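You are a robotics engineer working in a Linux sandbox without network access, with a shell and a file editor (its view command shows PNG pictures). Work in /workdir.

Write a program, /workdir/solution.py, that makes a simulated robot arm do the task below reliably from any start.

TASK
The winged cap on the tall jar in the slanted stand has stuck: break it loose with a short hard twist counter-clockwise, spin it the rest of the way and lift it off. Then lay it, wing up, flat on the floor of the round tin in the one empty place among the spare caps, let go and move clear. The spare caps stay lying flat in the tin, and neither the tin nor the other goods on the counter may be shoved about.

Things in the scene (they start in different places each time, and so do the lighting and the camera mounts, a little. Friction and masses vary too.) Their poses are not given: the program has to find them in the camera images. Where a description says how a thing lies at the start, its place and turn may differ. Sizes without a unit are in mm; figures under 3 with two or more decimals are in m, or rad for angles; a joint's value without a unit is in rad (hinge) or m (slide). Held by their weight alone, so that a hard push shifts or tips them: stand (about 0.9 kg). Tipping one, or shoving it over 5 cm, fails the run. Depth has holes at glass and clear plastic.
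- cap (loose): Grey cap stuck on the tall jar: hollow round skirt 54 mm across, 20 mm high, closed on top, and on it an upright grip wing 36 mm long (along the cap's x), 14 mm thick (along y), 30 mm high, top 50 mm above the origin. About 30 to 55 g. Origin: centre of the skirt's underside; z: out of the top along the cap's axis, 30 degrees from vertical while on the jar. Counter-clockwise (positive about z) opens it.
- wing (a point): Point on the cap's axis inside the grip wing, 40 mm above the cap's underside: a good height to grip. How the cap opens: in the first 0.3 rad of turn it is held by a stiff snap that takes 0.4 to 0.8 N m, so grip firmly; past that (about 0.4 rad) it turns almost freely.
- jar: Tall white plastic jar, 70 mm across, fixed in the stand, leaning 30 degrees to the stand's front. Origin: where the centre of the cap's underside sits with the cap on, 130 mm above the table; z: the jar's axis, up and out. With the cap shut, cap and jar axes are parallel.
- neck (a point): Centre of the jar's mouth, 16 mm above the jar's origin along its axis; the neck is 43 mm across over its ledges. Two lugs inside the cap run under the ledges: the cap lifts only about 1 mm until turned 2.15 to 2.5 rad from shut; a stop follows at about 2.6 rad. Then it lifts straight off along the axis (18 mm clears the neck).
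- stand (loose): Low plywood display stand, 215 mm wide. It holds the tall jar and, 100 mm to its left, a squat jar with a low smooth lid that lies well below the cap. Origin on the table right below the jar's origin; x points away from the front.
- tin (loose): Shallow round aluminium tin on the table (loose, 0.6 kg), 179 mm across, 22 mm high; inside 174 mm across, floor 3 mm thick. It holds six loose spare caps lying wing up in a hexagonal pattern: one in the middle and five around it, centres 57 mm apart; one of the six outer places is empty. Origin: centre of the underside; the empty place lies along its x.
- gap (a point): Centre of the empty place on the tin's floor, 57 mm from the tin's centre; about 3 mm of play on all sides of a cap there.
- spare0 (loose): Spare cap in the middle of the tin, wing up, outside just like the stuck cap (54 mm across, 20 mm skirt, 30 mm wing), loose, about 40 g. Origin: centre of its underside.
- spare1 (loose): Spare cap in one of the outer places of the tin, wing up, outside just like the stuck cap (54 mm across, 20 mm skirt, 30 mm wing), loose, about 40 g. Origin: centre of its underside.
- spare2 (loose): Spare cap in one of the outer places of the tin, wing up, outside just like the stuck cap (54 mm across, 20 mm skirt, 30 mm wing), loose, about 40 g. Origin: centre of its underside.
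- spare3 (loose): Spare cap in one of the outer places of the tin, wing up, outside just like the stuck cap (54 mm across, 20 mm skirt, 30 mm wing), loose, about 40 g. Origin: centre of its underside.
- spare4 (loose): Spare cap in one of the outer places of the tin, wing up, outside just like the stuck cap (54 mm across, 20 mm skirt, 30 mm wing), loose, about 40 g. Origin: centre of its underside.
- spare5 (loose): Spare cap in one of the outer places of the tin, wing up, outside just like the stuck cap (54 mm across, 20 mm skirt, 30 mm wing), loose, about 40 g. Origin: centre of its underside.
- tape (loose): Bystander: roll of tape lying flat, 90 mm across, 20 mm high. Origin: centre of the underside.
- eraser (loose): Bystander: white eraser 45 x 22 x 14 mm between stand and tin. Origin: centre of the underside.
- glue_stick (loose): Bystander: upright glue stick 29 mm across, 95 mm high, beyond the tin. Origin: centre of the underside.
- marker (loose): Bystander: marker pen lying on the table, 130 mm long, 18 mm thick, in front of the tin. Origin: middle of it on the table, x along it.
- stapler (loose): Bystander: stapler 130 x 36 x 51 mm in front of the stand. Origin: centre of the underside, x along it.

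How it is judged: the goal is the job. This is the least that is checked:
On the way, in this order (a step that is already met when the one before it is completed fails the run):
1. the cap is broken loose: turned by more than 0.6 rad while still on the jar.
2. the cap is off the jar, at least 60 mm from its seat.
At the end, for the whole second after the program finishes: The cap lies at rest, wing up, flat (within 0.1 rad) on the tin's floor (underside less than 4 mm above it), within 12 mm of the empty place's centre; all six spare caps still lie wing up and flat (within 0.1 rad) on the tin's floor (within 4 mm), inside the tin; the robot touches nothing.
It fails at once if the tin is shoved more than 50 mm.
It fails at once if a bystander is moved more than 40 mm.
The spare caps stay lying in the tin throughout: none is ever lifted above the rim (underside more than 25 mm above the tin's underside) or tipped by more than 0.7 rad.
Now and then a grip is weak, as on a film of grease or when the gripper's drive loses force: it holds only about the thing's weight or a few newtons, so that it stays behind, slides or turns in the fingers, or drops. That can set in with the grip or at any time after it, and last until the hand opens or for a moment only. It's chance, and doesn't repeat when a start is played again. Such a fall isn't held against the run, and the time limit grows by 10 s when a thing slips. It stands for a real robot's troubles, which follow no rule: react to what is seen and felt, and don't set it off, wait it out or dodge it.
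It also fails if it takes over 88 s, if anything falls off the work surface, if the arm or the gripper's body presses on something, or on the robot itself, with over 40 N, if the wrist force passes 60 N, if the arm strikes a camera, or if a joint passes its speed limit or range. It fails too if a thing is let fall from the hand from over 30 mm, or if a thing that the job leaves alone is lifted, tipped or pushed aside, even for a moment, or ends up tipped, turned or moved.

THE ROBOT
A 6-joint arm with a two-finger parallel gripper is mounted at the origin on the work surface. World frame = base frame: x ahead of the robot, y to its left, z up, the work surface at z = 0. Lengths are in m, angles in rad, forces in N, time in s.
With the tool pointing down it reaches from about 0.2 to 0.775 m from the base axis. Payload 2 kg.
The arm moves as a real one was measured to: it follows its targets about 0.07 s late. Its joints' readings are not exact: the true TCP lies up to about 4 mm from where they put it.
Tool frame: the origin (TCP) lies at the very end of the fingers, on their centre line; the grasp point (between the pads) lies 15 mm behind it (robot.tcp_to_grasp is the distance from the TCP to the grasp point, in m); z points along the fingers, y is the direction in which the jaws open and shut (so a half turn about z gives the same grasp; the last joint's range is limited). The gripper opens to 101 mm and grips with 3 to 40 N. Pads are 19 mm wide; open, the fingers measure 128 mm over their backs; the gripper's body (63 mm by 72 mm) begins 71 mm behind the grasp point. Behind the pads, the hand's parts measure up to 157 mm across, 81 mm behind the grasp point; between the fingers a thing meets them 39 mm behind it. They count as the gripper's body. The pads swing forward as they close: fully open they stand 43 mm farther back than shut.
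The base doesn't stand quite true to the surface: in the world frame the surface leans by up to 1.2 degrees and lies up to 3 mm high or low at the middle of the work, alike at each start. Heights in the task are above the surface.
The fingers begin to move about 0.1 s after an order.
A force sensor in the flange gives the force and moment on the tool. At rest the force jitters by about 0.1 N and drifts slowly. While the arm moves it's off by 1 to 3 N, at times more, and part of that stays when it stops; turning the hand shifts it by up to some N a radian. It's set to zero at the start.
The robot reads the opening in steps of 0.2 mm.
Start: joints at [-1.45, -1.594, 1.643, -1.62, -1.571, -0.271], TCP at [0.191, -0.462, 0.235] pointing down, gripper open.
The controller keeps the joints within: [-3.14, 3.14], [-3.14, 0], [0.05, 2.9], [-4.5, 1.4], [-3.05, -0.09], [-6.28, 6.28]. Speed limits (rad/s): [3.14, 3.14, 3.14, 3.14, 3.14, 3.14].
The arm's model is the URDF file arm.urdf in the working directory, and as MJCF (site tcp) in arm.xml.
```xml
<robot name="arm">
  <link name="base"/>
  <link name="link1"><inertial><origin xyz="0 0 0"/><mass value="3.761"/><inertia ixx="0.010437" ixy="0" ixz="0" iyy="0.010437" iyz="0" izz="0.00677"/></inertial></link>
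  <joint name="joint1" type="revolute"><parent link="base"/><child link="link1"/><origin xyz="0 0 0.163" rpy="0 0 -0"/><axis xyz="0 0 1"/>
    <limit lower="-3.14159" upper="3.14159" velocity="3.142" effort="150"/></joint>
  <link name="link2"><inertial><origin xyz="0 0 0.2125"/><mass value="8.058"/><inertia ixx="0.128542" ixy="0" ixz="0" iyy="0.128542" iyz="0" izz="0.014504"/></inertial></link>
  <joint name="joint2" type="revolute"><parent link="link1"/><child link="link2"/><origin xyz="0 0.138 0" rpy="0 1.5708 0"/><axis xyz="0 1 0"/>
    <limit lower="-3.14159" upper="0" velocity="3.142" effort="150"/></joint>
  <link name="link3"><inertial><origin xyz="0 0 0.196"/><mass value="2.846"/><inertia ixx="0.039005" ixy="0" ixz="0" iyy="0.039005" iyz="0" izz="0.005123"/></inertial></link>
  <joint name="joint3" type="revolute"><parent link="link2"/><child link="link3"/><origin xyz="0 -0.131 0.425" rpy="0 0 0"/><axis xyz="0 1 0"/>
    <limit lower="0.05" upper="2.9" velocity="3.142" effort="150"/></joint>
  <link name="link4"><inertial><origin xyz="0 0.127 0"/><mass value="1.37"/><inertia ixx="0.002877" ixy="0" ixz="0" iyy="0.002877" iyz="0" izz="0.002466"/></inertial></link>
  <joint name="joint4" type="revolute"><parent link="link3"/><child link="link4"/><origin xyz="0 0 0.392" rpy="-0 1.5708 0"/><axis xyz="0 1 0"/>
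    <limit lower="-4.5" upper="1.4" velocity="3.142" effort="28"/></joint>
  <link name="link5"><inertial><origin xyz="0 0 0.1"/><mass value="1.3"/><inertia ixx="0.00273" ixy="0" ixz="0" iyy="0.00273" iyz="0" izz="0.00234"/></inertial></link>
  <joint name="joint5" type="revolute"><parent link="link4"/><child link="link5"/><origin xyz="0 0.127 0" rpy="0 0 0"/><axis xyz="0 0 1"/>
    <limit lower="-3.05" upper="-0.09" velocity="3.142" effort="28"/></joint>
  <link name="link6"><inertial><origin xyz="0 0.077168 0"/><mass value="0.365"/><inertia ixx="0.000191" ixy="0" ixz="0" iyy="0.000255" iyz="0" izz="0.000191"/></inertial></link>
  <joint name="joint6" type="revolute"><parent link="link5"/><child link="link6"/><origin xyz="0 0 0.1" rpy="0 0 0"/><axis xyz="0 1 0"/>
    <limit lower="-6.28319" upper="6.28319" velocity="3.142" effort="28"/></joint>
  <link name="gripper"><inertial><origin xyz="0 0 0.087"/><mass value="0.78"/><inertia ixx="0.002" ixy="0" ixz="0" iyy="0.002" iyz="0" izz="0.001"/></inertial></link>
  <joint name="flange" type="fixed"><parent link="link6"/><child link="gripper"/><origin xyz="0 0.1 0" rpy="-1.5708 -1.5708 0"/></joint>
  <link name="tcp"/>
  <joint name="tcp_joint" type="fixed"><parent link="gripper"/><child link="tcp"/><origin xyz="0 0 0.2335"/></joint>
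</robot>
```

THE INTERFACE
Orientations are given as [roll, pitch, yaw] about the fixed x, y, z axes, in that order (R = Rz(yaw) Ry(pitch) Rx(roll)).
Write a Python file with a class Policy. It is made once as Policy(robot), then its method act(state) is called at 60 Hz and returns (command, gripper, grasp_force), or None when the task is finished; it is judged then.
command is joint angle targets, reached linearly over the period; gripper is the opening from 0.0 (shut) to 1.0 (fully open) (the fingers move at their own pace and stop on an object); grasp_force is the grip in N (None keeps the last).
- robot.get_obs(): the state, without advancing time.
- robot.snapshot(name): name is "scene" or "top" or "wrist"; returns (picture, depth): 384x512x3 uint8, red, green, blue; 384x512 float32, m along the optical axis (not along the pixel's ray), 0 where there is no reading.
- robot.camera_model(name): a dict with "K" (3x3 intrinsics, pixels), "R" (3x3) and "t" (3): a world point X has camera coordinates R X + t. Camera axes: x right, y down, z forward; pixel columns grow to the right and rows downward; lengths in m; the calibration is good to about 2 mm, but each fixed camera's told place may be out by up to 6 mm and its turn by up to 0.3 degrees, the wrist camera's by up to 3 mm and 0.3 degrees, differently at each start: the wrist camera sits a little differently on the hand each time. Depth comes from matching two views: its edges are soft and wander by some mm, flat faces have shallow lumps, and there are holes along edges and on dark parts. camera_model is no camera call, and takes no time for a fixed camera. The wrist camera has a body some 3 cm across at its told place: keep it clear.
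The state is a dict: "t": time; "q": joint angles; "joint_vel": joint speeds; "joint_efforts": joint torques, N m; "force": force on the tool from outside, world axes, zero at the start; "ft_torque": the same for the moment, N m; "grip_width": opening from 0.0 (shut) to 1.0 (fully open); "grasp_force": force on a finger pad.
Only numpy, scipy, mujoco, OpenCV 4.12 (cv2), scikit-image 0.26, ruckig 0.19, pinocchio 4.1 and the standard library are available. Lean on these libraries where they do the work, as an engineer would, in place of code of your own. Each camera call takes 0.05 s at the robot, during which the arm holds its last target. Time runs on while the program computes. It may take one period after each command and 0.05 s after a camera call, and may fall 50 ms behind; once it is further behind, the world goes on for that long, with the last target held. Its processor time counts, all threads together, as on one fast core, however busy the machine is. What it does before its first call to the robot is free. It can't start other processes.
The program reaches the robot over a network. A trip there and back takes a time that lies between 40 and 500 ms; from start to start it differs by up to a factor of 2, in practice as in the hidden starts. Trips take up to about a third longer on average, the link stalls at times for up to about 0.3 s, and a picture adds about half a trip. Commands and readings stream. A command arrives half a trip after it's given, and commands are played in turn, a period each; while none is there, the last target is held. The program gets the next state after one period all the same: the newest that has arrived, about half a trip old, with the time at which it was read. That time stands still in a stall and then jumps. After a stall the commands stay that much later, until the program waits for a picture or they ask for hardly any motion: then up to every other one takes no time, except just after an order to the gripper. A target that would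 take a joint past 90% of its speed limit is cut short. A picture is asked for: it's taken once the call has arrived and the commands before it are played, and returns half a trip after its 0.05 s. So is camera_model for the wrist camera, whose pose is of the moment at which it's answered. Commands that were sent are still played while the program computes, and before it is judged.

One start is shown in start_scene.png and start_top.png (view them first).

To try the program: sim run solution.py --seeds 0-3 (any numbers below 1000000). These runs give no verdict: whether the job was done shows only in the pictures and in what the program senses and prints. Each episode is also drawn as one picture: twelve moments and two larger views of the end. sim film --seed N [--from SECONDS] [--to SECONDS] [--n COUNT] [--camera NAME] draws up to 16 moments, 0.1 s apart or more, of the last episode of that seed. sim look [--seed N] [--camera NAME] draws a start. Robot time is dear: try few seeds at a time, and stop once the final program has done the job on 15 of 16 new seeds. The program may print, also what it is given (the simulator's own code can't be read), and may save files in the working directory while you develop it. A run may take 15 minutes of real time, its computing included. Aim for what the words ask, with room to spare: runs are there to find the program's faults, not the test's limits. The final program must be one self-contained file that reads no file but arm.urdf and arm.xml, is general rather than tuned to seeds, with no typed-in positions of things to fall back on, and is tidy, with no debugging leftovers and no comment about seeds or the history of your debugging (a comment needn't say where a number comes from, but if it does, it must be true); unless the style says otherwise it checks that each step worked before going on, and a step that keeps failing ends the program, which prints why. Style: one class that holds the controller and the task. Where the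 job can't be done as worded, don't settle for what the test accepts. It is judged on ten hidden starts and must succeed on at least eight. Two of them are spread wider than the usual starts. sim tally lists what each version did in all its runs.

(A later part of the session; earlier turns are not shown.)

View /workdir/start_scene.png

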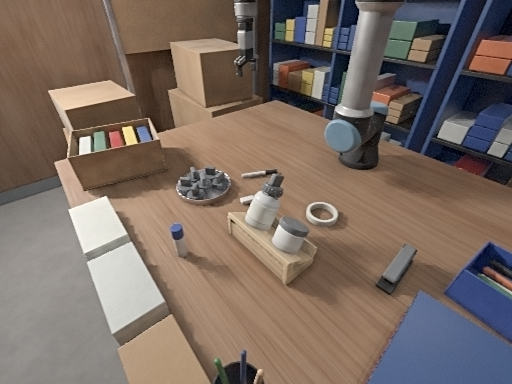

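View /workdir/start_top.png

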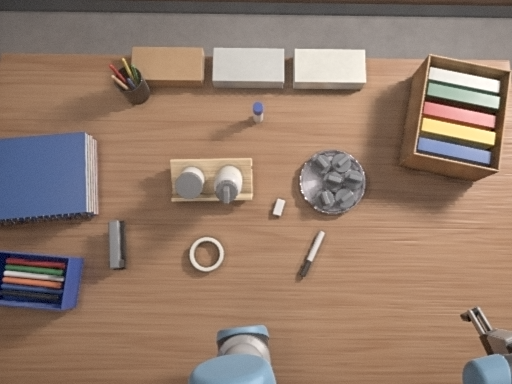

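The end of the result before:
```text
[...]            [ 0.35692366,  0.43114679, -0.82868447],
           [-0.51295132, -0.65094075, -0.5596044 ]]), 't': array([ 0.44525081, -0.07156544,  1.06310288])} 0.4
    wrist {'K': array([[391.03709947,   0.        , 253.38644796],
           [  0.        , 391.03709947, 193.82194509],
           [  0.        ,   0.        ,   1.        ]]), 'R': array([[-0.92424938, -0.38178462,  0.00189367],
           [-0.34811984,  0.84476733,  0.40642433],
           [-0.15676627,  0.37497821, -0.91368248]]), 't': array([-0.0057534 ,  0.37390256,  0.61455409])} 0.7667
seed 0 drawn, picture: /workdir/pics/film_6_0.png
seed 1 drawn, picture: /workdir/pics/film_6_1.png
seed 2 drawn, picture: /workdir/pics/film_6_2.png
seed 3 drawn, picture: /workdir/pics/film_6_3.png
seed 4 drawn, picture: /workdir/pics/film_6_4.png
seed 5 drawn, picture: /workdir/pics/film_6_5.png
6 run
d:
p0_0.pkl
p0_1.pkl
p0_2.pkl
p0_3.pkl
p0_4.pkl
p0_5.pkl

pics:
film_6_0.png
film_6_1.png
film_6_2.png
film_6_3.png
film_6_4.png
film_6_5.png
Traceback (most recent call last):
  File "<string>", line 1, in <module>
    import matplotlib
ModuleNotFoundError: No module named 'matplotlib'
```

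```bash
cd /workdir; cat > dev/v.py <<'E'
import numpy as np, pickle, cv2
def cloud(dep,cm):
    K,R,t=cm['K'],cm['R'],cm['t']
    v,u=np.mgrid[:dep.shape[0],:dep.shape[1]]
    P=np.stack([(u-K[0,2])/K[0,0]*dep,(v-K[1,2])/K[1,1]*dep,dep],-1)
    return (P-t)@R
def hmap(dep,cm,lo=-0.01,hi=0.19):
    z=cloud(dep,cm)[...,2]
    im=cv2.applyColorMap(np.clip((z-lo)/(hi-lo)*255,0,255).astype(np.uint8),cv2.COLORMAP_TURBO); im[dep==0]=0
    return im
E
cat > dev/s0.py <<'E'
from v import *
rows=[]
for i in range(6):
    D=pickle.load(open(f'd/p0_{i}.pkl','rb'))
    (im,dep),cm=D['top']
    rows.append(np.vstack([im[40:320,:,::-1],hmap(dep,cm)[40:320]]))
cv2.imwrite('d/a.png',np.vstack([np.hstack(rows[:3]),np.hstack(rows[3:])]))
(im,dep),cm=D['wrist']
(im2,dep2),cm2=D['top']
cv2.imwrite('d/b.png',np.vstack([np.hstack([im[...,::-1],hmap(dep,cm,-0.01,0.4)]),cv2.resize(np.hstack([im2[110:260,150:406,::-1],hmap(dep2,cm2)[110:260,150:406]]),None,fx=2,fy=2)]))
print(-cm['R'].T@cm['t'])
import mujoco
m=mujoco.MjModel.from_xml_path('arm.xml');d=mujoco.MjData(m);d.qpos[:]=D['st']['q'];mujoco.mj_forward(m,d)
p=d.site_xpos[0];R=d.site_xmat[0].reshape(3,3);print(p,R)
print(R.T@(-cm['R'].T@cm['t']-p)); print(R.T@cm['R'].T)
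E
python dev/s0.py
```

View /workdir/d/a.png

View /workdir/d/b.png

View /workdir/pics/film_6_0.png

```text
[ 0.22118668 -0.54850162  0.4095551 ]
[ 0.1909455  -0.462105    0.23499221] [[ 3.81908087e-01 -9.24200310e-01  2.06709451e-05]
 [-9.24200309e-01 -3.81908088e-01 -3.10514568e-05]
 [ 3.65921671e-05 -7.24529143e-06 -9.99999999e-01]]
[ 0.09140352  0.00504539 -0.17455958]
[[-1.32774620e-04 -9.13669137e-01 -4.06458718e-01]
 [ 9.99998184e-01 -8.93956665e-04  1.68284307e-03]
 [-1.90091825e-03 -4.06457757e-01  9.13667597e-01]]
```

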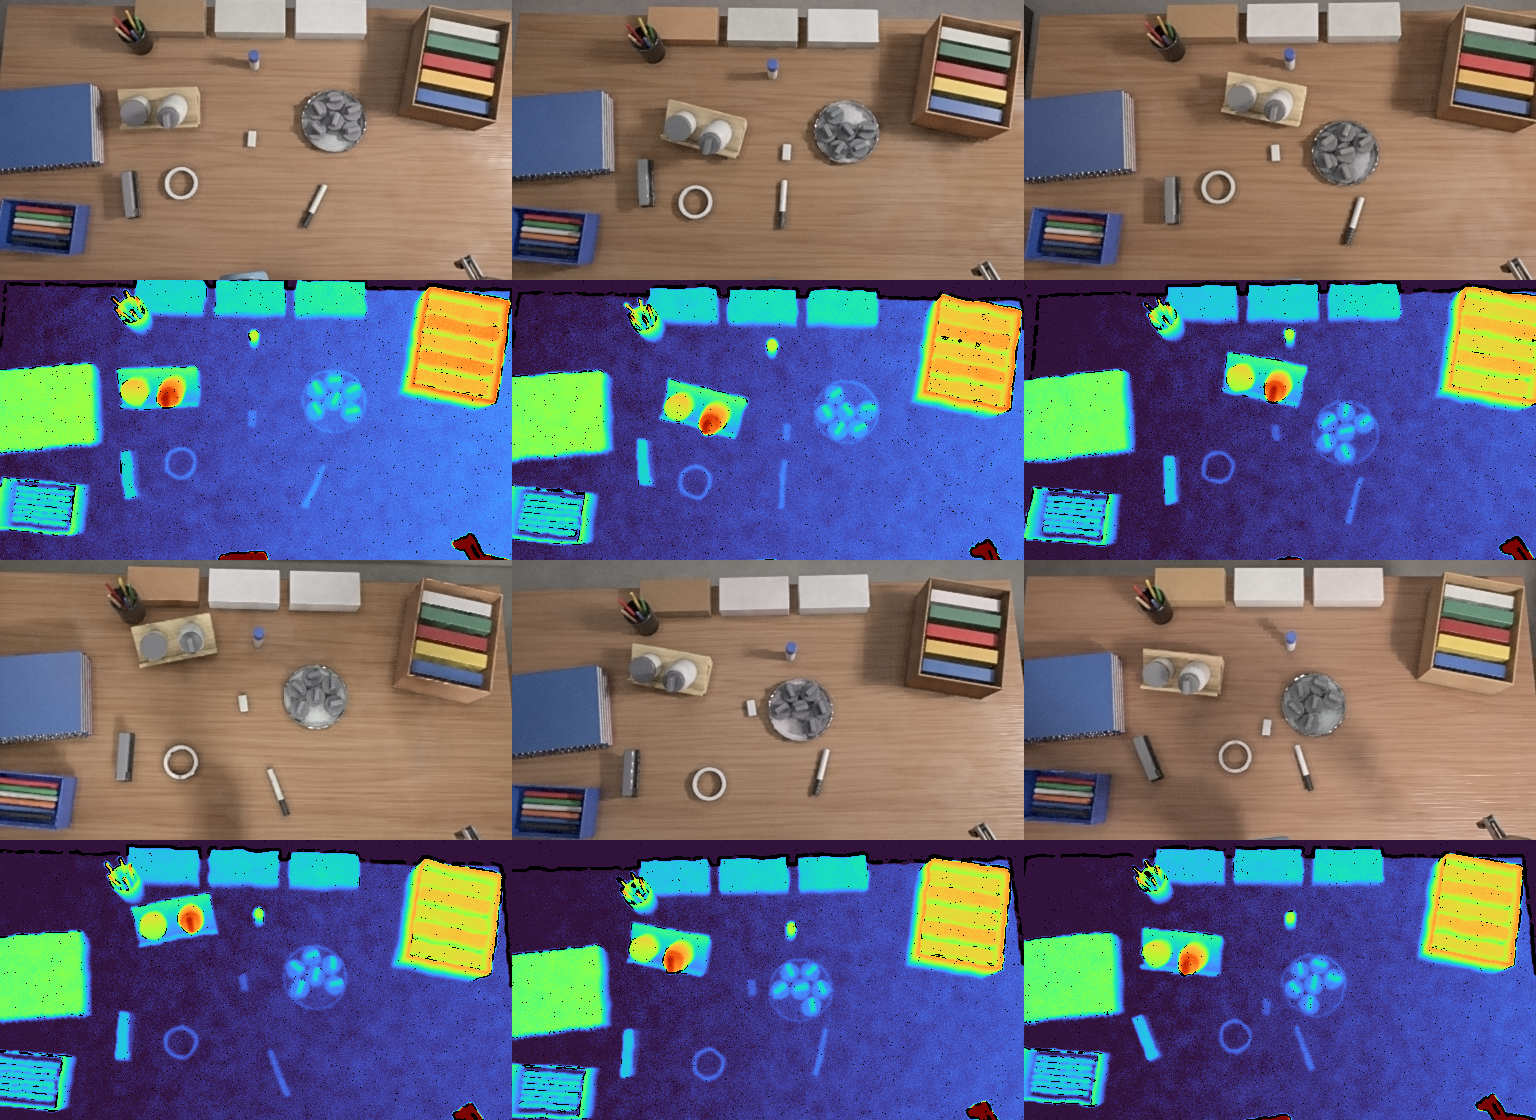

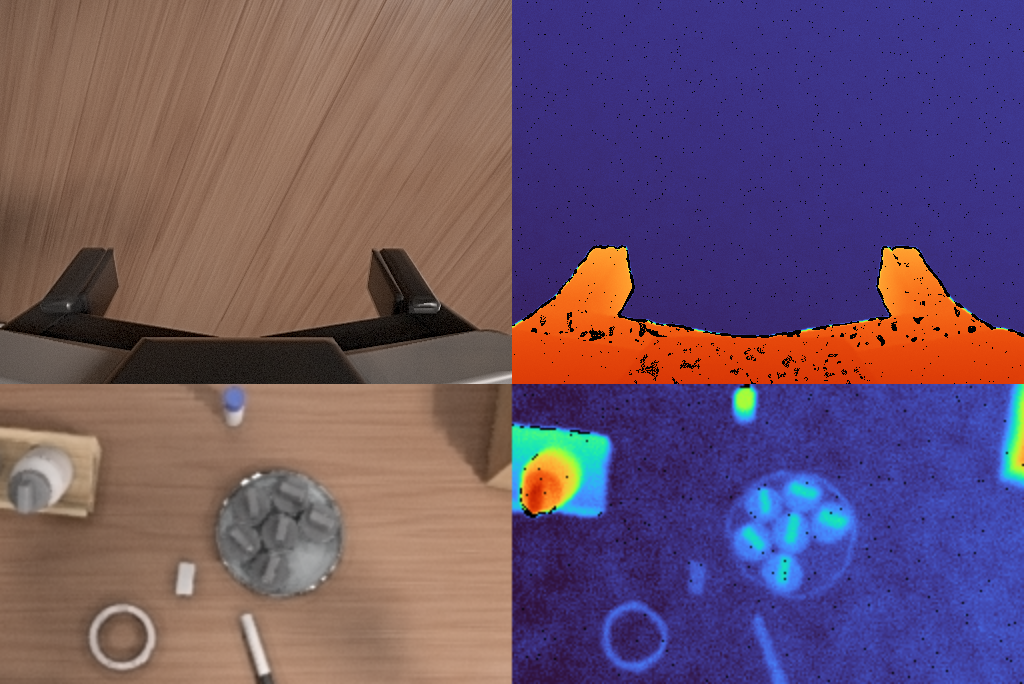

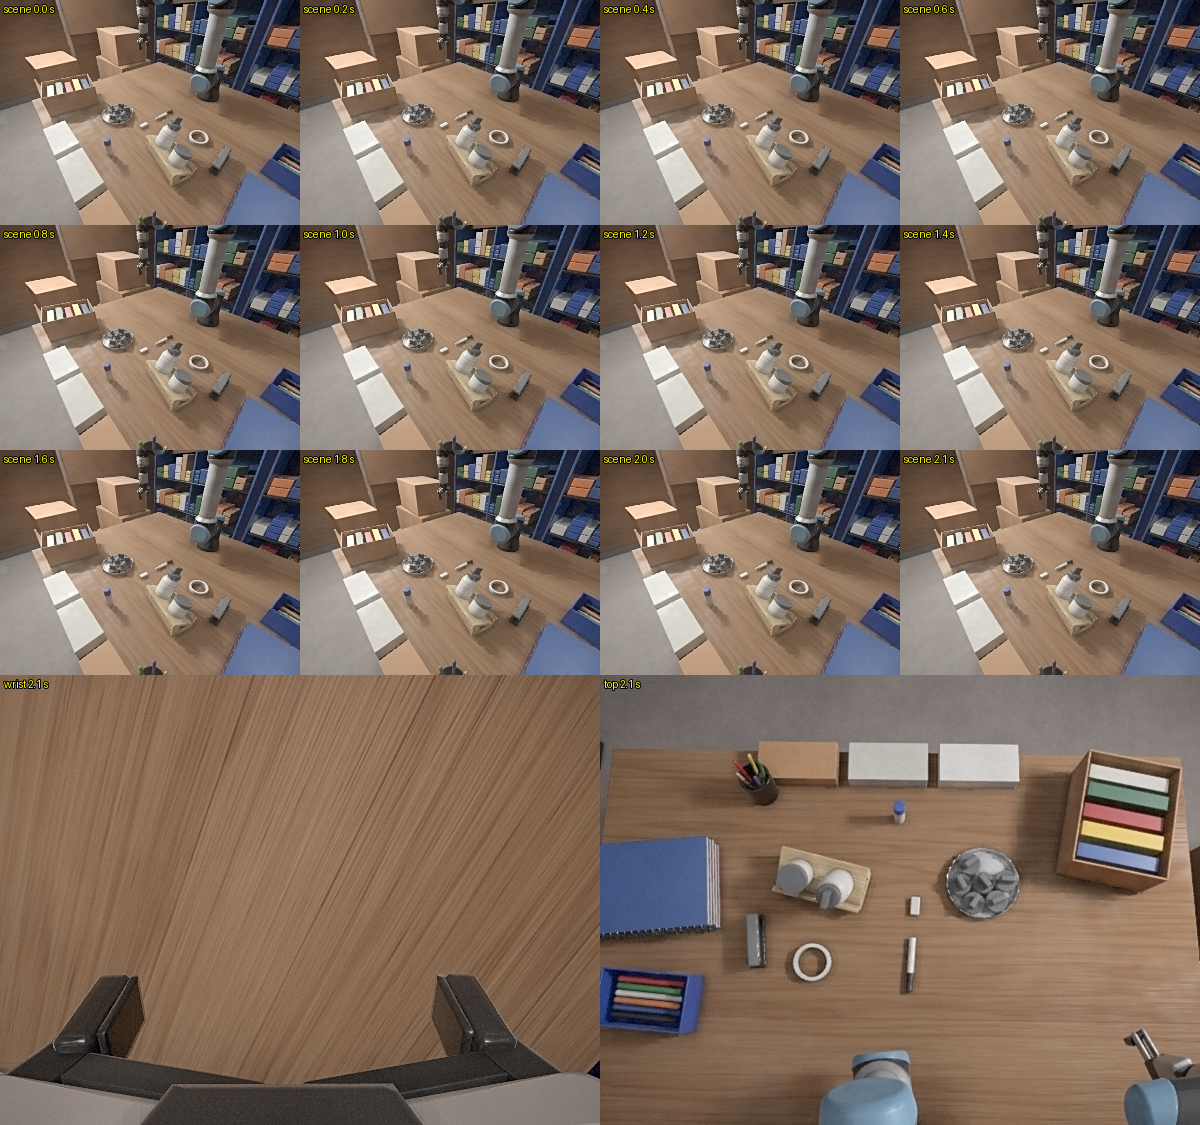

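```bash
cd /workdir; cat > dev/s1.py <<'E'
from v import *
import time
from scipy import ndimage
def plane(P):
    A=np.c_[P[:,:2],np.ones(len(P))]; k=np.abs(P[:,2])<0.025
    for tol in (0.012,0.006,0.004,0.004):
        c=np.linalg.lstsq(A[k],P[k,2],rcond=None)[0]; k=np.abs(A@c-P[:,2])<tol
    return c
for i in range(6):
    D=pickle.load(open(f'd/p0_{i}.pkl','rb'))
    (im,dep),cm=D['top']
    X=cloud(dep,cm); P=X[dep>0]; P=P[(P[:,0]>0.2)&(np.hypot(P[:,0],P[:,1])<0.8)]
    c=plane(P[::5]); print(i,c, np.degrees(c[:2]))
    h=X[...,2]-X[...,:2]@c[:2]-c[2]; h[dep==0]=0
    print(' noise',np.std(h[np.abs(h)<0.008]))
    L,n=ndimage.label(ndimage.binary_closing(h>0.14))
    for j in range(1,n+1):
        k=(L==j)&(h>0.14)
        if k.sum()>8: print('  ',k.sum(),X[k].mean(0).round(3),np.percentile(h[k],95).round(3))
    for nm in ['scene','wrist']:
        (im,dep),cm=D[nm]; X=cloud(dep,cm); P=X[dep>0]; P=P[(np.hypot(P[:,0],P[:,1])<0.8)]; c2=plane(P[::5]); r=P[:,2]-P[:,:2]@c2[:2]-c2[2]
        print('  ',nm,c2.round(4),np.std(r[np.abs(r)<0.005]).round(5), (P[np.abs(r)<0.005].mean(0)@[-c[0],-c[1],1]-c[2]).round(4))
E
python dev/s1.py
```

```text
0 [-0.00124945 -0.02230925  0.00838344] [-0.07158833 -1.27822587]
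 noise 0.002750629519377912
   298 [0.579 0.216 0.159] 0.176
   3351 [ 0.2   -0.372  0.528] 0.597
   4340 [0.188 0.02  0.502] 0.641
   scene [ 0.0008 -0.0194 -0.0002] 0.00136 -0.0076
   wrist [ 0.0006 -0.0174  0.0037] 0.00082 -0.0064
1 [-0.00258736 -0.01771345  0.00639729] [-0.1482448  -1.01490597]
 noise 0.0027294284201212888
   308 [0.532 0.143 0.157] 0.174
   2624 [ 0.202 -0.365  0.517] 0.597
   3763 [0.192 0.025 0.508] 0.64
   scene [-0.0018 -0.014   0.0049] 0.00134 -0.0007
   wrist [ 0.0027 -0.0172  0.0051] 0.00082 -0.0007
2 [ 0.00110759 -0.01677465 -0.00165793] [ 0.06345995 -0.96111675]
 noise 0.002696831902223226
   329 [0.612 0.036 0.155] 0.177
   1695 [ 0.202 -0.359  0.499] 0.599
   3960 [0.192 0.023 0.505] 0.644
   scene [-0.0017 -0.0142 -0.0011] 0.00133 -0.0002
   wrist [-0.0034 -0.0208  0.0035] 0.00082 0.006
3 [-0.00024176 -0.01344795 -0.00291292] [-0.01385204 -0.77051059]
 noise 0.002705369660255134
   314 [0.693 0.16  0.15 ] 0.175
   2594 [ 0.202 -0.371  0.49 ] 0.596
   3394 [0.189 0.028 0.47 ] 0.635
   scene [ 0.0018 -0.0164 -0.0037] 0.00134 -0.0003
   wrist [-0.0002 -0.018   0.0046] 0.00081 0.0093
4 [-0.00158002 -0.01642029  0.00026749] [-0.0905286  -0.94081329]
 noise 0.0027404662539653717
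   317 [0.617 0.225 0.151] 0.176
   2699 [ 0.202 -0.371  0.503] 0.595
   2873 [0.19  0.022 0.432] 0.624
   scene [-0.0038 -0.0188  0.0069] 0.00138 0.0057
   wrist [-0.0003 -0.0177 -0.0004] 0.00082 0.0001
5 [-0.00063441 -0.01748426 -0.00159261] [-0.03634883 -1.00177429]
 noise 0.0027772517333567934
   312 [0.583 0.22  0.15 ] 0.174
   3421 [ 0.195 -0.364  0.527] 0.598
   3982 [0.189 0.024 0.511] 0.642
   scene [-0.0015 -0.0204  0.0037] 0.00137 0.0047
   wrist [-0.0016 -0.0201 -0.001 ] 0.00082 0.0015
```

```bash
cd /workdir; cat > dev/probe1.py <<'E'
import numpy as np, pickle, mujoco, cv2
from scipy import ndimage
from scipy.spatial.transform import Rotation as Rot
DT=1/60
def unit(v): return v/np.linalg.norm(v)
def pose(p,R):
    T=np.eye(4);T[:3,:3]=R;T[:3,3]=p;return T
def frame(p,z,x):
    z=unit(np.asarray(z,float));y=unit(np.cross(z,x));return pose(p,np.c_[np.cross(y,z),y,z])
def rz(a): return pose([0,0,0],Rot.from_rotvec([0,0,a]).as_matrix())
class Policy:
    def __init__(s, robot):
        s.m=mujoco.MjModel.from_xml_path('arm.xml');s.d=mujoco.MjData(s.m)
        s.r=robot; s.g=s.task(); s.q=None; s.open=1.0; s.D={}
    def fk(s,q):
        s.d.qpos[:]=q;mujoco.mj_kinematics(s.m,s.d);return pose(s.d.site_xpos[0],s.d.site_xmat[0].reshape(3,3))
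    def ik(s,T,q):
        q=q.copy();J=np.zeros((6,6))
        for _ in range(100):
            C=s.fk(q);e=np.r_[T[:3,3]-C[:3,3],Rot.from_matrix(T[:3,:3]@C[:3,:3].T).as_rotvec()]
            if np.abs(e).max()<1e-6: break
            mujoco.mj_comPos(s.m,s.d);mujoco.mj_jacSite(s.m,s.d,J[:3],J[3:],0)
            dq=np.linalg.solve(J.T@J+1e-5*np.eye(6),J.T@e);q+=dq*min(1,0.3/np.abs(dq).max())
        return q
    def goto(s,T):
        q0=s.q.copy();q1=s.ik(T,q0);n=int(max(0.6,1.875*np.abs(q1-q0).max()/2.2)*60)
        for i in range(1,n+1):
            u=i/n;s.q=q0+(q1-q0)*u**3*(10-15*u+6*u*u);yield
        for i in range(18): yield
    def snap(s,k,c='wrist'):
        im=s.r.snapshot(c);o=s.r.get_obs();cm=s.r.camera_model(c)
        s.D[k]=(im,cm,s.fk(o['q']));T=s.fk(o['q'])
        print(k,round(o['t'],2),(o['q']-s.q).round(4),o['force'].round(2),o['ft_torque'].round(3),(T[:3,:3].T@(-cm['R'].T@cm['t']-T[:3,3])).round(5),o['grip_width'])
        return im[1],cm
    def task(s):
        dep,cm=s.snap('top','top')
        K,R,t=cm['K'],cm['R'],cm['t'];v,u=np.mgrid[:384,:512]
        X=(np.stack([(u-K[0,2])/K[0,0]*dep,(v-K[1,2])/K[1,1]*dep,dep],-1)-t)@R
        P=X[dep>0];P=P[(P[:,0]>0.25)&(np.hypot(P[:,0],P[:,1])<0.85)]
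        A=np.c_[P[:,:2],np.ones(len(P))];k=np.abs(P[:,2])<0.025
        for tol in (0.012,0.006,0.004,0.004):
            c=np.linalg.lstsq(A[k][::5],P[k,2][::5],rcond=None)[0];k=np.abs(A@c-P[:,2])<tol
        h=P[:,2]-A@c
        top=P[(h>0.155)&(h<0.2)&(P[:,0]>0.35)&(np.abs(P[:,1]-0.15)<0.25)];w=np.median(top,0)
        body=P[(h>0.09)&(h<0.135)&(np.linalg.norm(P[:,:2]-w[:2],axis=1)<0.075)].mean(0)
        f=unit(np.r_[w[:2]-body[:2],0]);ax=0.5*f+[0,0,0.866];print(w,f)
        k=(h>0.03)&(h<0.06)&(np.abs(P[:,0]-0.53)<0.15)&(np.abs(P[:,1]+0.15)<0.17);tin=np.median(P[k],0);print(tin)
        yield from s.goto(frame([tin[0],tin[1],0.235],[0,0,-1],[1,0,0]))
        for i,(z,a) in enumerate([(0.12,0),(0.08,0),(0.12,-1.57)]):
            yield from s.goto(frame([tin[0],tin[1],z],[0,0,-1],[1,0,0])@rz(a)); s.snap(f'tin{i}')
        s.open=0.35
        yield from s.goto(frame([tin[0],tin[1],0.26],[0,0,-1],[1,0,0]))
        for i,(d,a) in enumerate([(0.07,0),(0.04,0),(0.04,1.57),(0.04,3.14)]):
            yield from s.goto(frame(w+ax*d,-ax,[1,0,0])@rz(a)); s.snap(f'jar{i}')
        s.open=0
        for i in range(50): yield
        s.snap('shut')
        nm='%04d'%(abs(t[0])*1e5%10000);print(nm);pickle.dump(s.D,open(f'/workdir/d/p1_{nm}.pkl','wb'))
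    def act(s, st):
        s.st=st
        if s.q is None: s.q=st['q'].copy()
        try: next(s.g)
        except StopIteration: return None
        return s.q,s.open,None
E
sim run dev/probe1.py --seeds 0-2
```

```text
seed 0: ran (15.66 s)
  peaks (forces smoothed over 0.04 s; joint_speed as a share of its limit): {'wrist_N': 6.45, 'joint_speed': 0.71}
  printed:
    top 0.13 [-0.      0.     -0.0001  0.      0.      0.    ] [-0.18 -0.2   0.17] [-0.008 -0.008 -0.009] [-0.38335 -0.29572 -1.01935] 0.999404761904762
    [0.52782911 0.14796871 0.16638644] [-0.92751995  0.37377366  0.        ]
    [ 0.59223885 -0.20664271  0.05296204]
    tin0 2.26 [-0.  0. -0.  0. -0. -0.] [-6.23 -1.8  -1.03] [-0.072  0.215  0.05 ] [ 0.09141  0.005   -0.17458] 0.999404761904762
    tin1 3.42 [-0.  0.  0. -0.  0. -0.] [-5.54 -2.65 -0.34] [-0.098  0.196  0.041] [ 0.0914   0.00502 -0.17457] 0.999404761904762
    tin2 5.33 [-0.  0. -0. -0.  0. -0.] [ -4.97 -10.75  -1.04] [-0.36   0.165  0.121] [ 0.09143  0.00501 -0.17456] 0.999404761904762
    jar0 8.19 [ 0. -0.  0. -0. -0. -0.] [-5.04 -2.98 -2.66] [ 0.232  1.025 -0.058] [ 0.0914   0.00503 -0.17453] 0.34979166666666667
    jar1 9.34 [-0.  0.  0. -0.  0.  0.] [-6.35 -3.73 -2.76] [ 0.213  1.067 -0.069] [ 0.0914   0.00502 -0.17458] 0.34979166666666667
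    jar2 11.24 [ 0.  0.  0.  0. -0. -0.] [ 1.63 -0.18 -0.21] [ 0.335  0.78  -0.005] [ 0.09142  0.00501 -0.17457] 0.34979166666666667
    jar3 13.14 [ 0.     -0.      0.     -0.      0.     -0.0001] [ 3.95 -8.06  3.29] [ 0.051  0.663 -0.063] [ 0.09141  0.00502 -0.17455] 0.34979166666666667
    shut 14.23 [ 0. -0.  0. -0.  0. -0.] [ 3.68 -8.2   3.4 ] [ 0.061  0.67  -0.062] [ 0.09141  0.00502 -0.17455] -0.0
    2192
seed 1: ran (16.61 s)
  peaks (forces smoothed over 0.04 s; joint_speed as a share of its limit): {'wrist_N': 5.52, 'joint_speed': 0.71}
  printed:
    top 0.17 [-0.  0. -0.  0.  0. -0.] [-0.06  0.19 -0.04] [ 0.002 -0.004 -0.002] [-0.40238 -0.30289 -1.00087] 0.999404761904762
    [0.68799594 0.15814678 0.15783004] [-0.9790253  -0.20373869  0.        ]
    [ 0.59911155 -0.1699468   0.04372001]
    tin0 2.41 [ 0.  0. -0. -0. -0. -0.] [ 1.45  4.54 -0.61] [0.024 0.001 0.074] [ 0.0914   0.00502 -0.17457] 0.999404761904762
    tin1 3.66 [ 0.      0.     -0.0001 -0.     -0.     -0.    ] [1.35 4.86 0.23] [ 0.025 -0.007  0.091] [ 0.09139  0.00502 -0.17453] 0.999404761904762
    tin2 5.66 [ 0. -0.  0. -0. -0. -0.] [-3.49  8.02  0.25] [0.047 0.014 0.093] [ 0.09139  0.00503 -0.17457] 0.999404761904762
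    jar0 8.71 [ 0.  0. -0. -0.  0.  0.] [-0.72  3.75  1.83] [-0.189  0.83   0.038] [ 0.09141  0.00503 -0.17457] 0.34979166666666667
    jar1 9.96 [-0.     -0.     -0.0001 -0.      0.      0.    ] [-0.73  4.48  2.63] [-0.187  0.828  0.064] [ 0.09138  0.00502 -0.17454] 0.34979166666666667
    jar2 11.96 [ 0.  0.  0. -0. -0. -0.] [-2.86 -0.68 -0.4 ] [-0.169  0.879 -0.05 ] [ 0.09141  0.00501 -0.17458] 0.34979166666666667
    jar3 13.93 [ 0. -0. -0. -0.  0. -0.] [-6.99  2.82 -2.37] [-0.156  0.915 -0.004] [ 0.09142  0.00502 -0.17455] 0.34979166666666667
    shut 15.12 [-0.  0. -0.  0.  0.  0.] [-7.1   2.67 -2.36] [-0.157  0.919 -0.005] [ 0.0914   0.00503 -0.17458] -0.0
    3472
seed 2: ran (16.2 s)
  peaks (forces smoothed over 0.04 s; joint_speed as a share of its limit): {'wrist_N': 4.81, 'joint_speed': 0.7}
  printed:
    top 0.14 [-0.  0. -0.  0.  0.  0.] [ 0.04  0.03 -0.  ] [ 0.005  0.004 -0.001] [-0.37678 -0.28992 -1.00263] 0.999404761904762
    [0.60833593 0.03930571 0.16197317] [-0.96534221  0.26098739  0.        ]
    [ 0.56149392 -0.10553087  0.04435523]
    tin0 2.38 [ 0.  0. -0. -0. -0. -0.] [-0.62  0.99  0.24] [-0.008 -0.002 -0.009] [ 0.09139  0.00503 -0.17457] 0.999404761904762
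    tin1 3.6 [-0.  0.  0. -0. -0. -0.] [0.45 0.89 0.89] [-0.016  0.003  0.014] [ 0.09142  0.00503 -0.17459] 0.999404761904762
    tin2 5.52 [ 0.      0.     -0.      0.     -0.0001  0.    ] [-2.33  1.2   0.22] [-0.01  -0.017  0.018] [ 0.09141  0.00503 -0.17458] 0.999404761904762
    jar0 8.49 [-0. -0.  0. -0.  0.  0.] [-0.5   0.98 -0.06] [ 0.223  0.844 -0.034] [ 0.09141  0.00502 -0.17456] 0.34979166666666667
    jar1 9.78 [ 0.  0. -0. -0. -0.  0.] [-1.04  1.28  0.89] [ 0.22   0.845 -0.032] [ 0.0914   0.00502 -0.17456] 0.34979166666666667
    jar2 11.7 [-0.  0. -0. -0. -0.  0.] [-1.19 -1.07  1.12] [0.236 0.879 0.005] [ 0.09139  0.00504 -0.17457] 0.34979166666666667
    jar3 13.63 [ 0. -0.  0. -0.  0. -0.] [-2.6  -0.73  0.09] [0.233 0.829 0.034] [ 0.0914   0.00502 -0.17457] 0.34979166666666667
    shut 14.77 [ 0. -0. -0.  0.  0.  0.] [-2.76 -0.68 -0.19] [0.246 0.837 0.029] [ 0.09141  0.00501 -0.17456] -0.0
    1186
seed 0 drawn, picture: /workdir/pics/film_9_0.png
seed 1 drawn, picture: /workdir/pics/film_9_1.png
seed 2 drawn, picture: /workdir/pics/film_9_2.png
3 run
```

```bash
cd /workdir; cat > dev/s2.py <<'E'
from v import *
import sys
D=pickle.load(open(f'd/p1_{sys.argv[1]}.pkl','rb'))
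def row(ks,lo,hi):
    return np.vstack([np.hstack([D[k][0][0][...,::-1] for k in ks]),np.hstack([hmap(D[k][0][1],D[k][1],lo,hi) for k in ks])])
cv2.imwrite('d/a.png',row(['tin0','tin1','tin2'],-0.005,0.07))
cv2.imwrite('d/b.png',row(['jar1','jar2','jar3','shut'],0.08,0.22))
E
python dev/s2.py 2192
```

View /workdir/d/a.png

View /workdir/d/b.png

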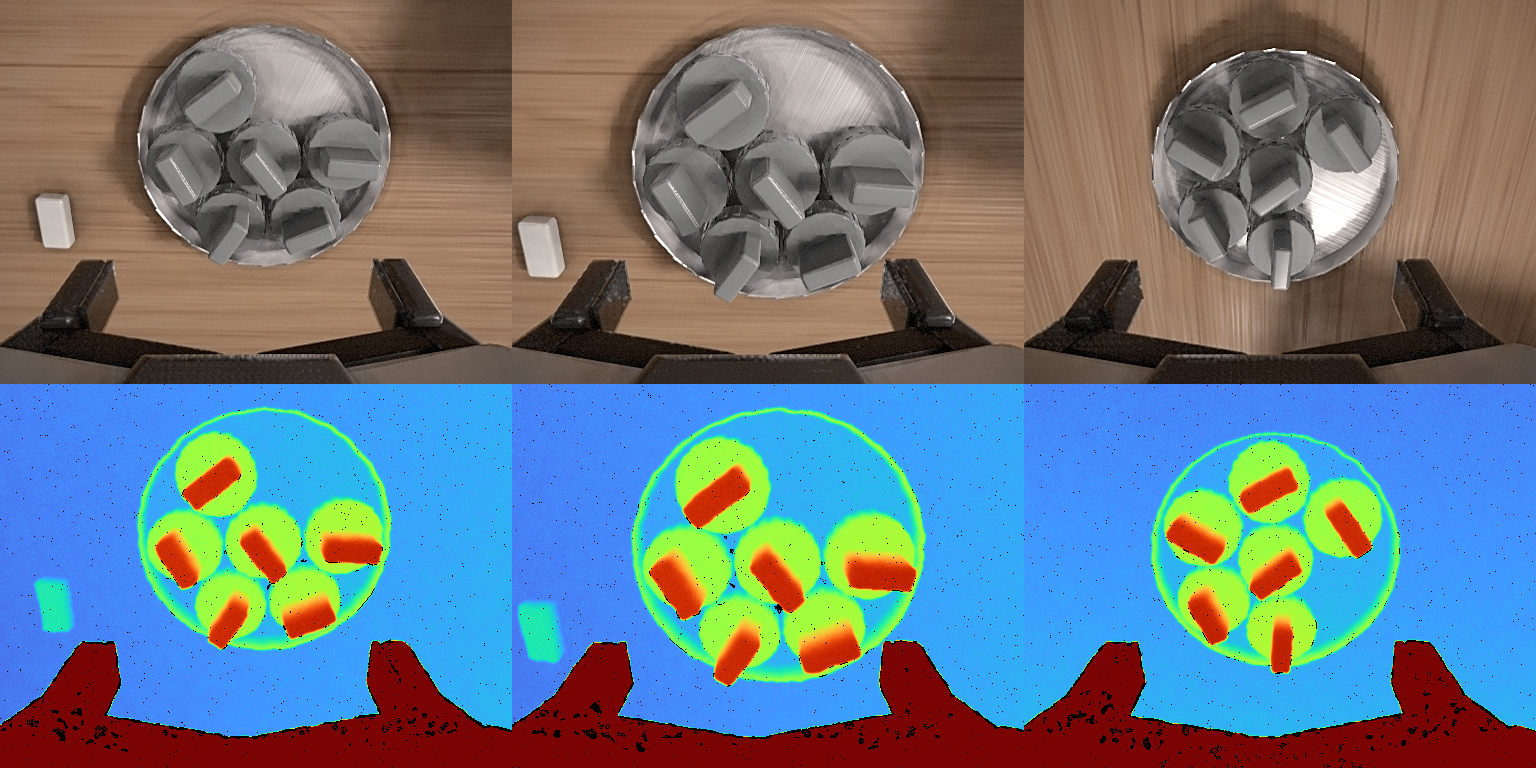

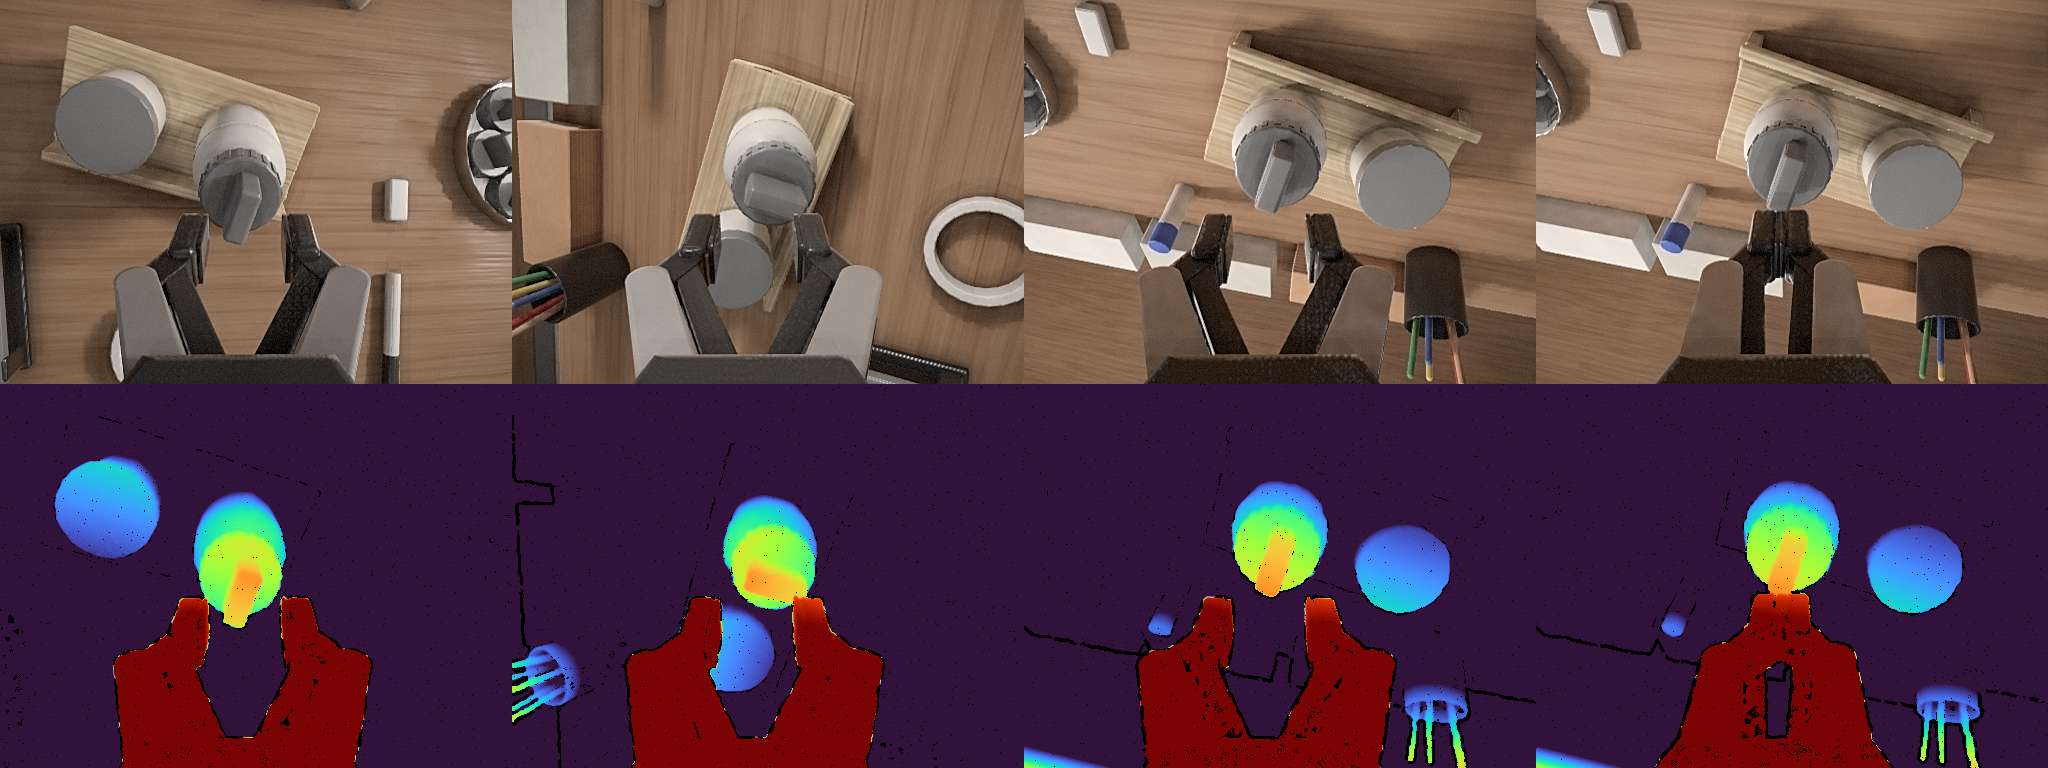

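```bash
cd /workdir; cat > dev/s3.py <<'E'
from v import *
import sys,time
from scipy.spatial.transform import Rotation as Rot
from scipy.optimize import least_squares
np.set_printoptions(suppress=True,precision=4,linewidth=150)
def unit(v): return v/np.linalg.norm(v)
def pose(p,R):
    T=np.eye(4);T[:3,:3]=R;T[:3,3]=p;return T
def frame(p,z,x):
    z=unit(np.asarray(z,float));y=unit(np.cross(z,x));return pose(p,np.c_[np.cross(y,z),y,z])
def loc(T,P): return (P-T[:3,3])@T[:3,:3]
def box(*d):
    d=np.stack(d);return np.linalg.norm(np.maximum(d,0),axis=0)+np.minimum(d.max(0),0)
def sdf(L):
    r=np.hypot(L[:,0],L[:,1])
    return np.minimum(box(r-.027,np.abs(L[:,2]-.01)-.01),box(np.abs(L[:,0])-.018,np.abs(L[:,1])-.007,np.abs(L[:,2]-.03)-.02))
def fit(P,T):
    for g in (0.015,0.006,0.003):
        L=loc(T,P);L=L[(np.abs(sdf(L))<g)&(L[:,2]>0.003)];L=L[::max(1,len(L)//1500)]
        f=lambda x:pose(x[:3],Rot.from_rotvec(x[3:]).as_matrix())
        r=least_squares(lambda x:sdf(loc(f(x),L)),np.zeros(6),loss='soft_l1',f_scale=g/5,x_scale=[1,1,1,30,30,30],max_nfev=15)
        T=T@f(r.x)
    return T,np.sqrt(np.mean(r.fun**2)),len(L)
if __name__=='__main__':
  ims=[]
  for nm,w,f in [('2192',[0.5278,0.148,0.166],[-0.927,0.374,0]),('3472',[0.688,0.158,0.158],[-0.979,-0.2,0]),('1186',[0.608,0.039,0.162],[-0.965,0.26,0])]:
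    D=pickle.load(open(f'd/p1_{nm}.pkl','rb'))
    ax=0.5*np.array(f)+[0,0,0.866];T0=frame(w-ax*0.045,ax,f)
    row=[]
    for k in ['jar0','jar1','jar2','jar3']:
        (im,dep),cm,Tt=D[k];P=cloud(dep,cm)[dep>0];P=P[loc(Tt,P)[:,2]>0.005]
        t=time.time();T,e,n=fit(P[np.linalg.norm(P-w,axis=1)<0.08],T0);t=time.time()-t
        L=loc(T,P)
        b=(np.abs(L[:,2]+0.092)<0.012)&(np.hypot(L[:,0],L[:,1])<0.07)&(np.hypot(L[:,0],L[:,1])>0.04)
        B=P[b]
        for _ in range(4):
            c=B.mean(0);nn=np.linalg.svd(B-c,full_matrices=False)[2][2];r=(B-c)@nn;B=B[np.abs(r)<2*r.std()]
        print(nm,k,T[:3,3],T[:3,2],T[:3,0],round(e*1e3,2),n,round(t,3),nn*np.sign(nn[2]),len(B))
        I=np.zeros((600,400,3),np.uint8);r=np.hypot(L[:,0],L[:,1])
        u=(r*3000).astype(int);v=((0.06-L[:,2])*3000).astype(int);ok=(u<400)&(v>=0)&(v<600);I[v[ok],u[ok]]=255
        cv2.polylines(I,[np.array([[0,30],[54,30],[54,120],[81,120],[81,180],[105,180],[105,400]])],False,(0,0,255))
        row.append(I)
    ims.append(np.hstack(row))
  cv2.imwrite('d/a.png',np.vstack(ims[:2]))
E
python dev/s3.py
```

View /workdir/d/a.png

```text
2192 jar0 [0.5331 0.1443 0.1301] [-0.4848  0.1331  0.8645] [-0.8343  0.2263 -0.5027] 0.67 2244 0.029 [-0.4852  0.1295  0.8647] 5140
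2192 jar1 [0.5332 0.1446 0.1301] [-0.4871  0.1314  0.8634] [-0.8361  0.2156 -0.5045] 0.64 1852 0.049 [-0.4854  0.1302  0.8645] 5942
2192 jar2 [0.5349 0.1479 0.1301] [-0.4925  0.1351  0.8598] [-0.8338  0.21   -0.5106] 0.65 1782 0.026 [-0.4898  0.1331  0.8616] 4962
2192 jar3 [0.5257 0.1495 0.1416] [-0.2662  0.0702  0.9614] [-0.8743  0.4023 -0.2715] 1.56 877 0.038 [-0.0742  0.0272  0.9969] 2135
3472 jar0 [0.6974 0.157  0.1302] [-0.4902 -0.0983  0.866 ] [-0.845  -0.19   -0.4999] 0.73 1590 0.048 [-0.4853 -0.0973  0.8689] 5394
3472 jar1 [0.6973 0.1569 0.1302] [-0.4882 -0.0962  0.8674] [-0.8469 -0.1879 -0.4975] 0.67 1980 0.13 [-0.485  -0.0977  0.869 ] 6209
3472 jar2 [0.7001 0.158  0.1361] [-0.4165 -0.3697  0.8306] [-0.8414 -0.1894 -0.5062] 1.55 1950 0.042 [-0.4532 -0.2545  0.8543] 2431
3472 jar3 [0.7018 0.1532 0.1323] [-0.4877 -0.0952  0.8678] [-0.8499 -0.1755 -0.4969] 0.66 1513 0.03 [-0.4898 -0.0968  0.8664] 4745
1186 jar0 [0.6113 0.0353 0.1309] [-0.4957  0.1188  0.8603] [-0.8391  0.1901 -0.5097] 0.68 1561 0.06 [-0.4908  0.1203  0.8629] 5335
1186 jar1 [0.6115 0.0354 0.1309] [-0.4917  0.123   0.862 ] [-0.8388  0.1989 -0.5069] 0.68 1935 0.103 [-0.4903  0.1197  0.8633] 6081
1186 jar2 [0.6133 0.04   0.1313] [-0.491   0.1157  0.8634] [-0.8371  0.2118 -0.5044] 0.64 1872 0.03 [-0.4864  0.1152  0.8661] 4991
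1186 jar3 [0.6177 0.0382 0.1339] [-0.4911  0.1111  0.864 ] [-0.8476  0.1681 -0.5034] 0.7 1529 0.038 [-0.4908  0.11    0.8643] 5097
```

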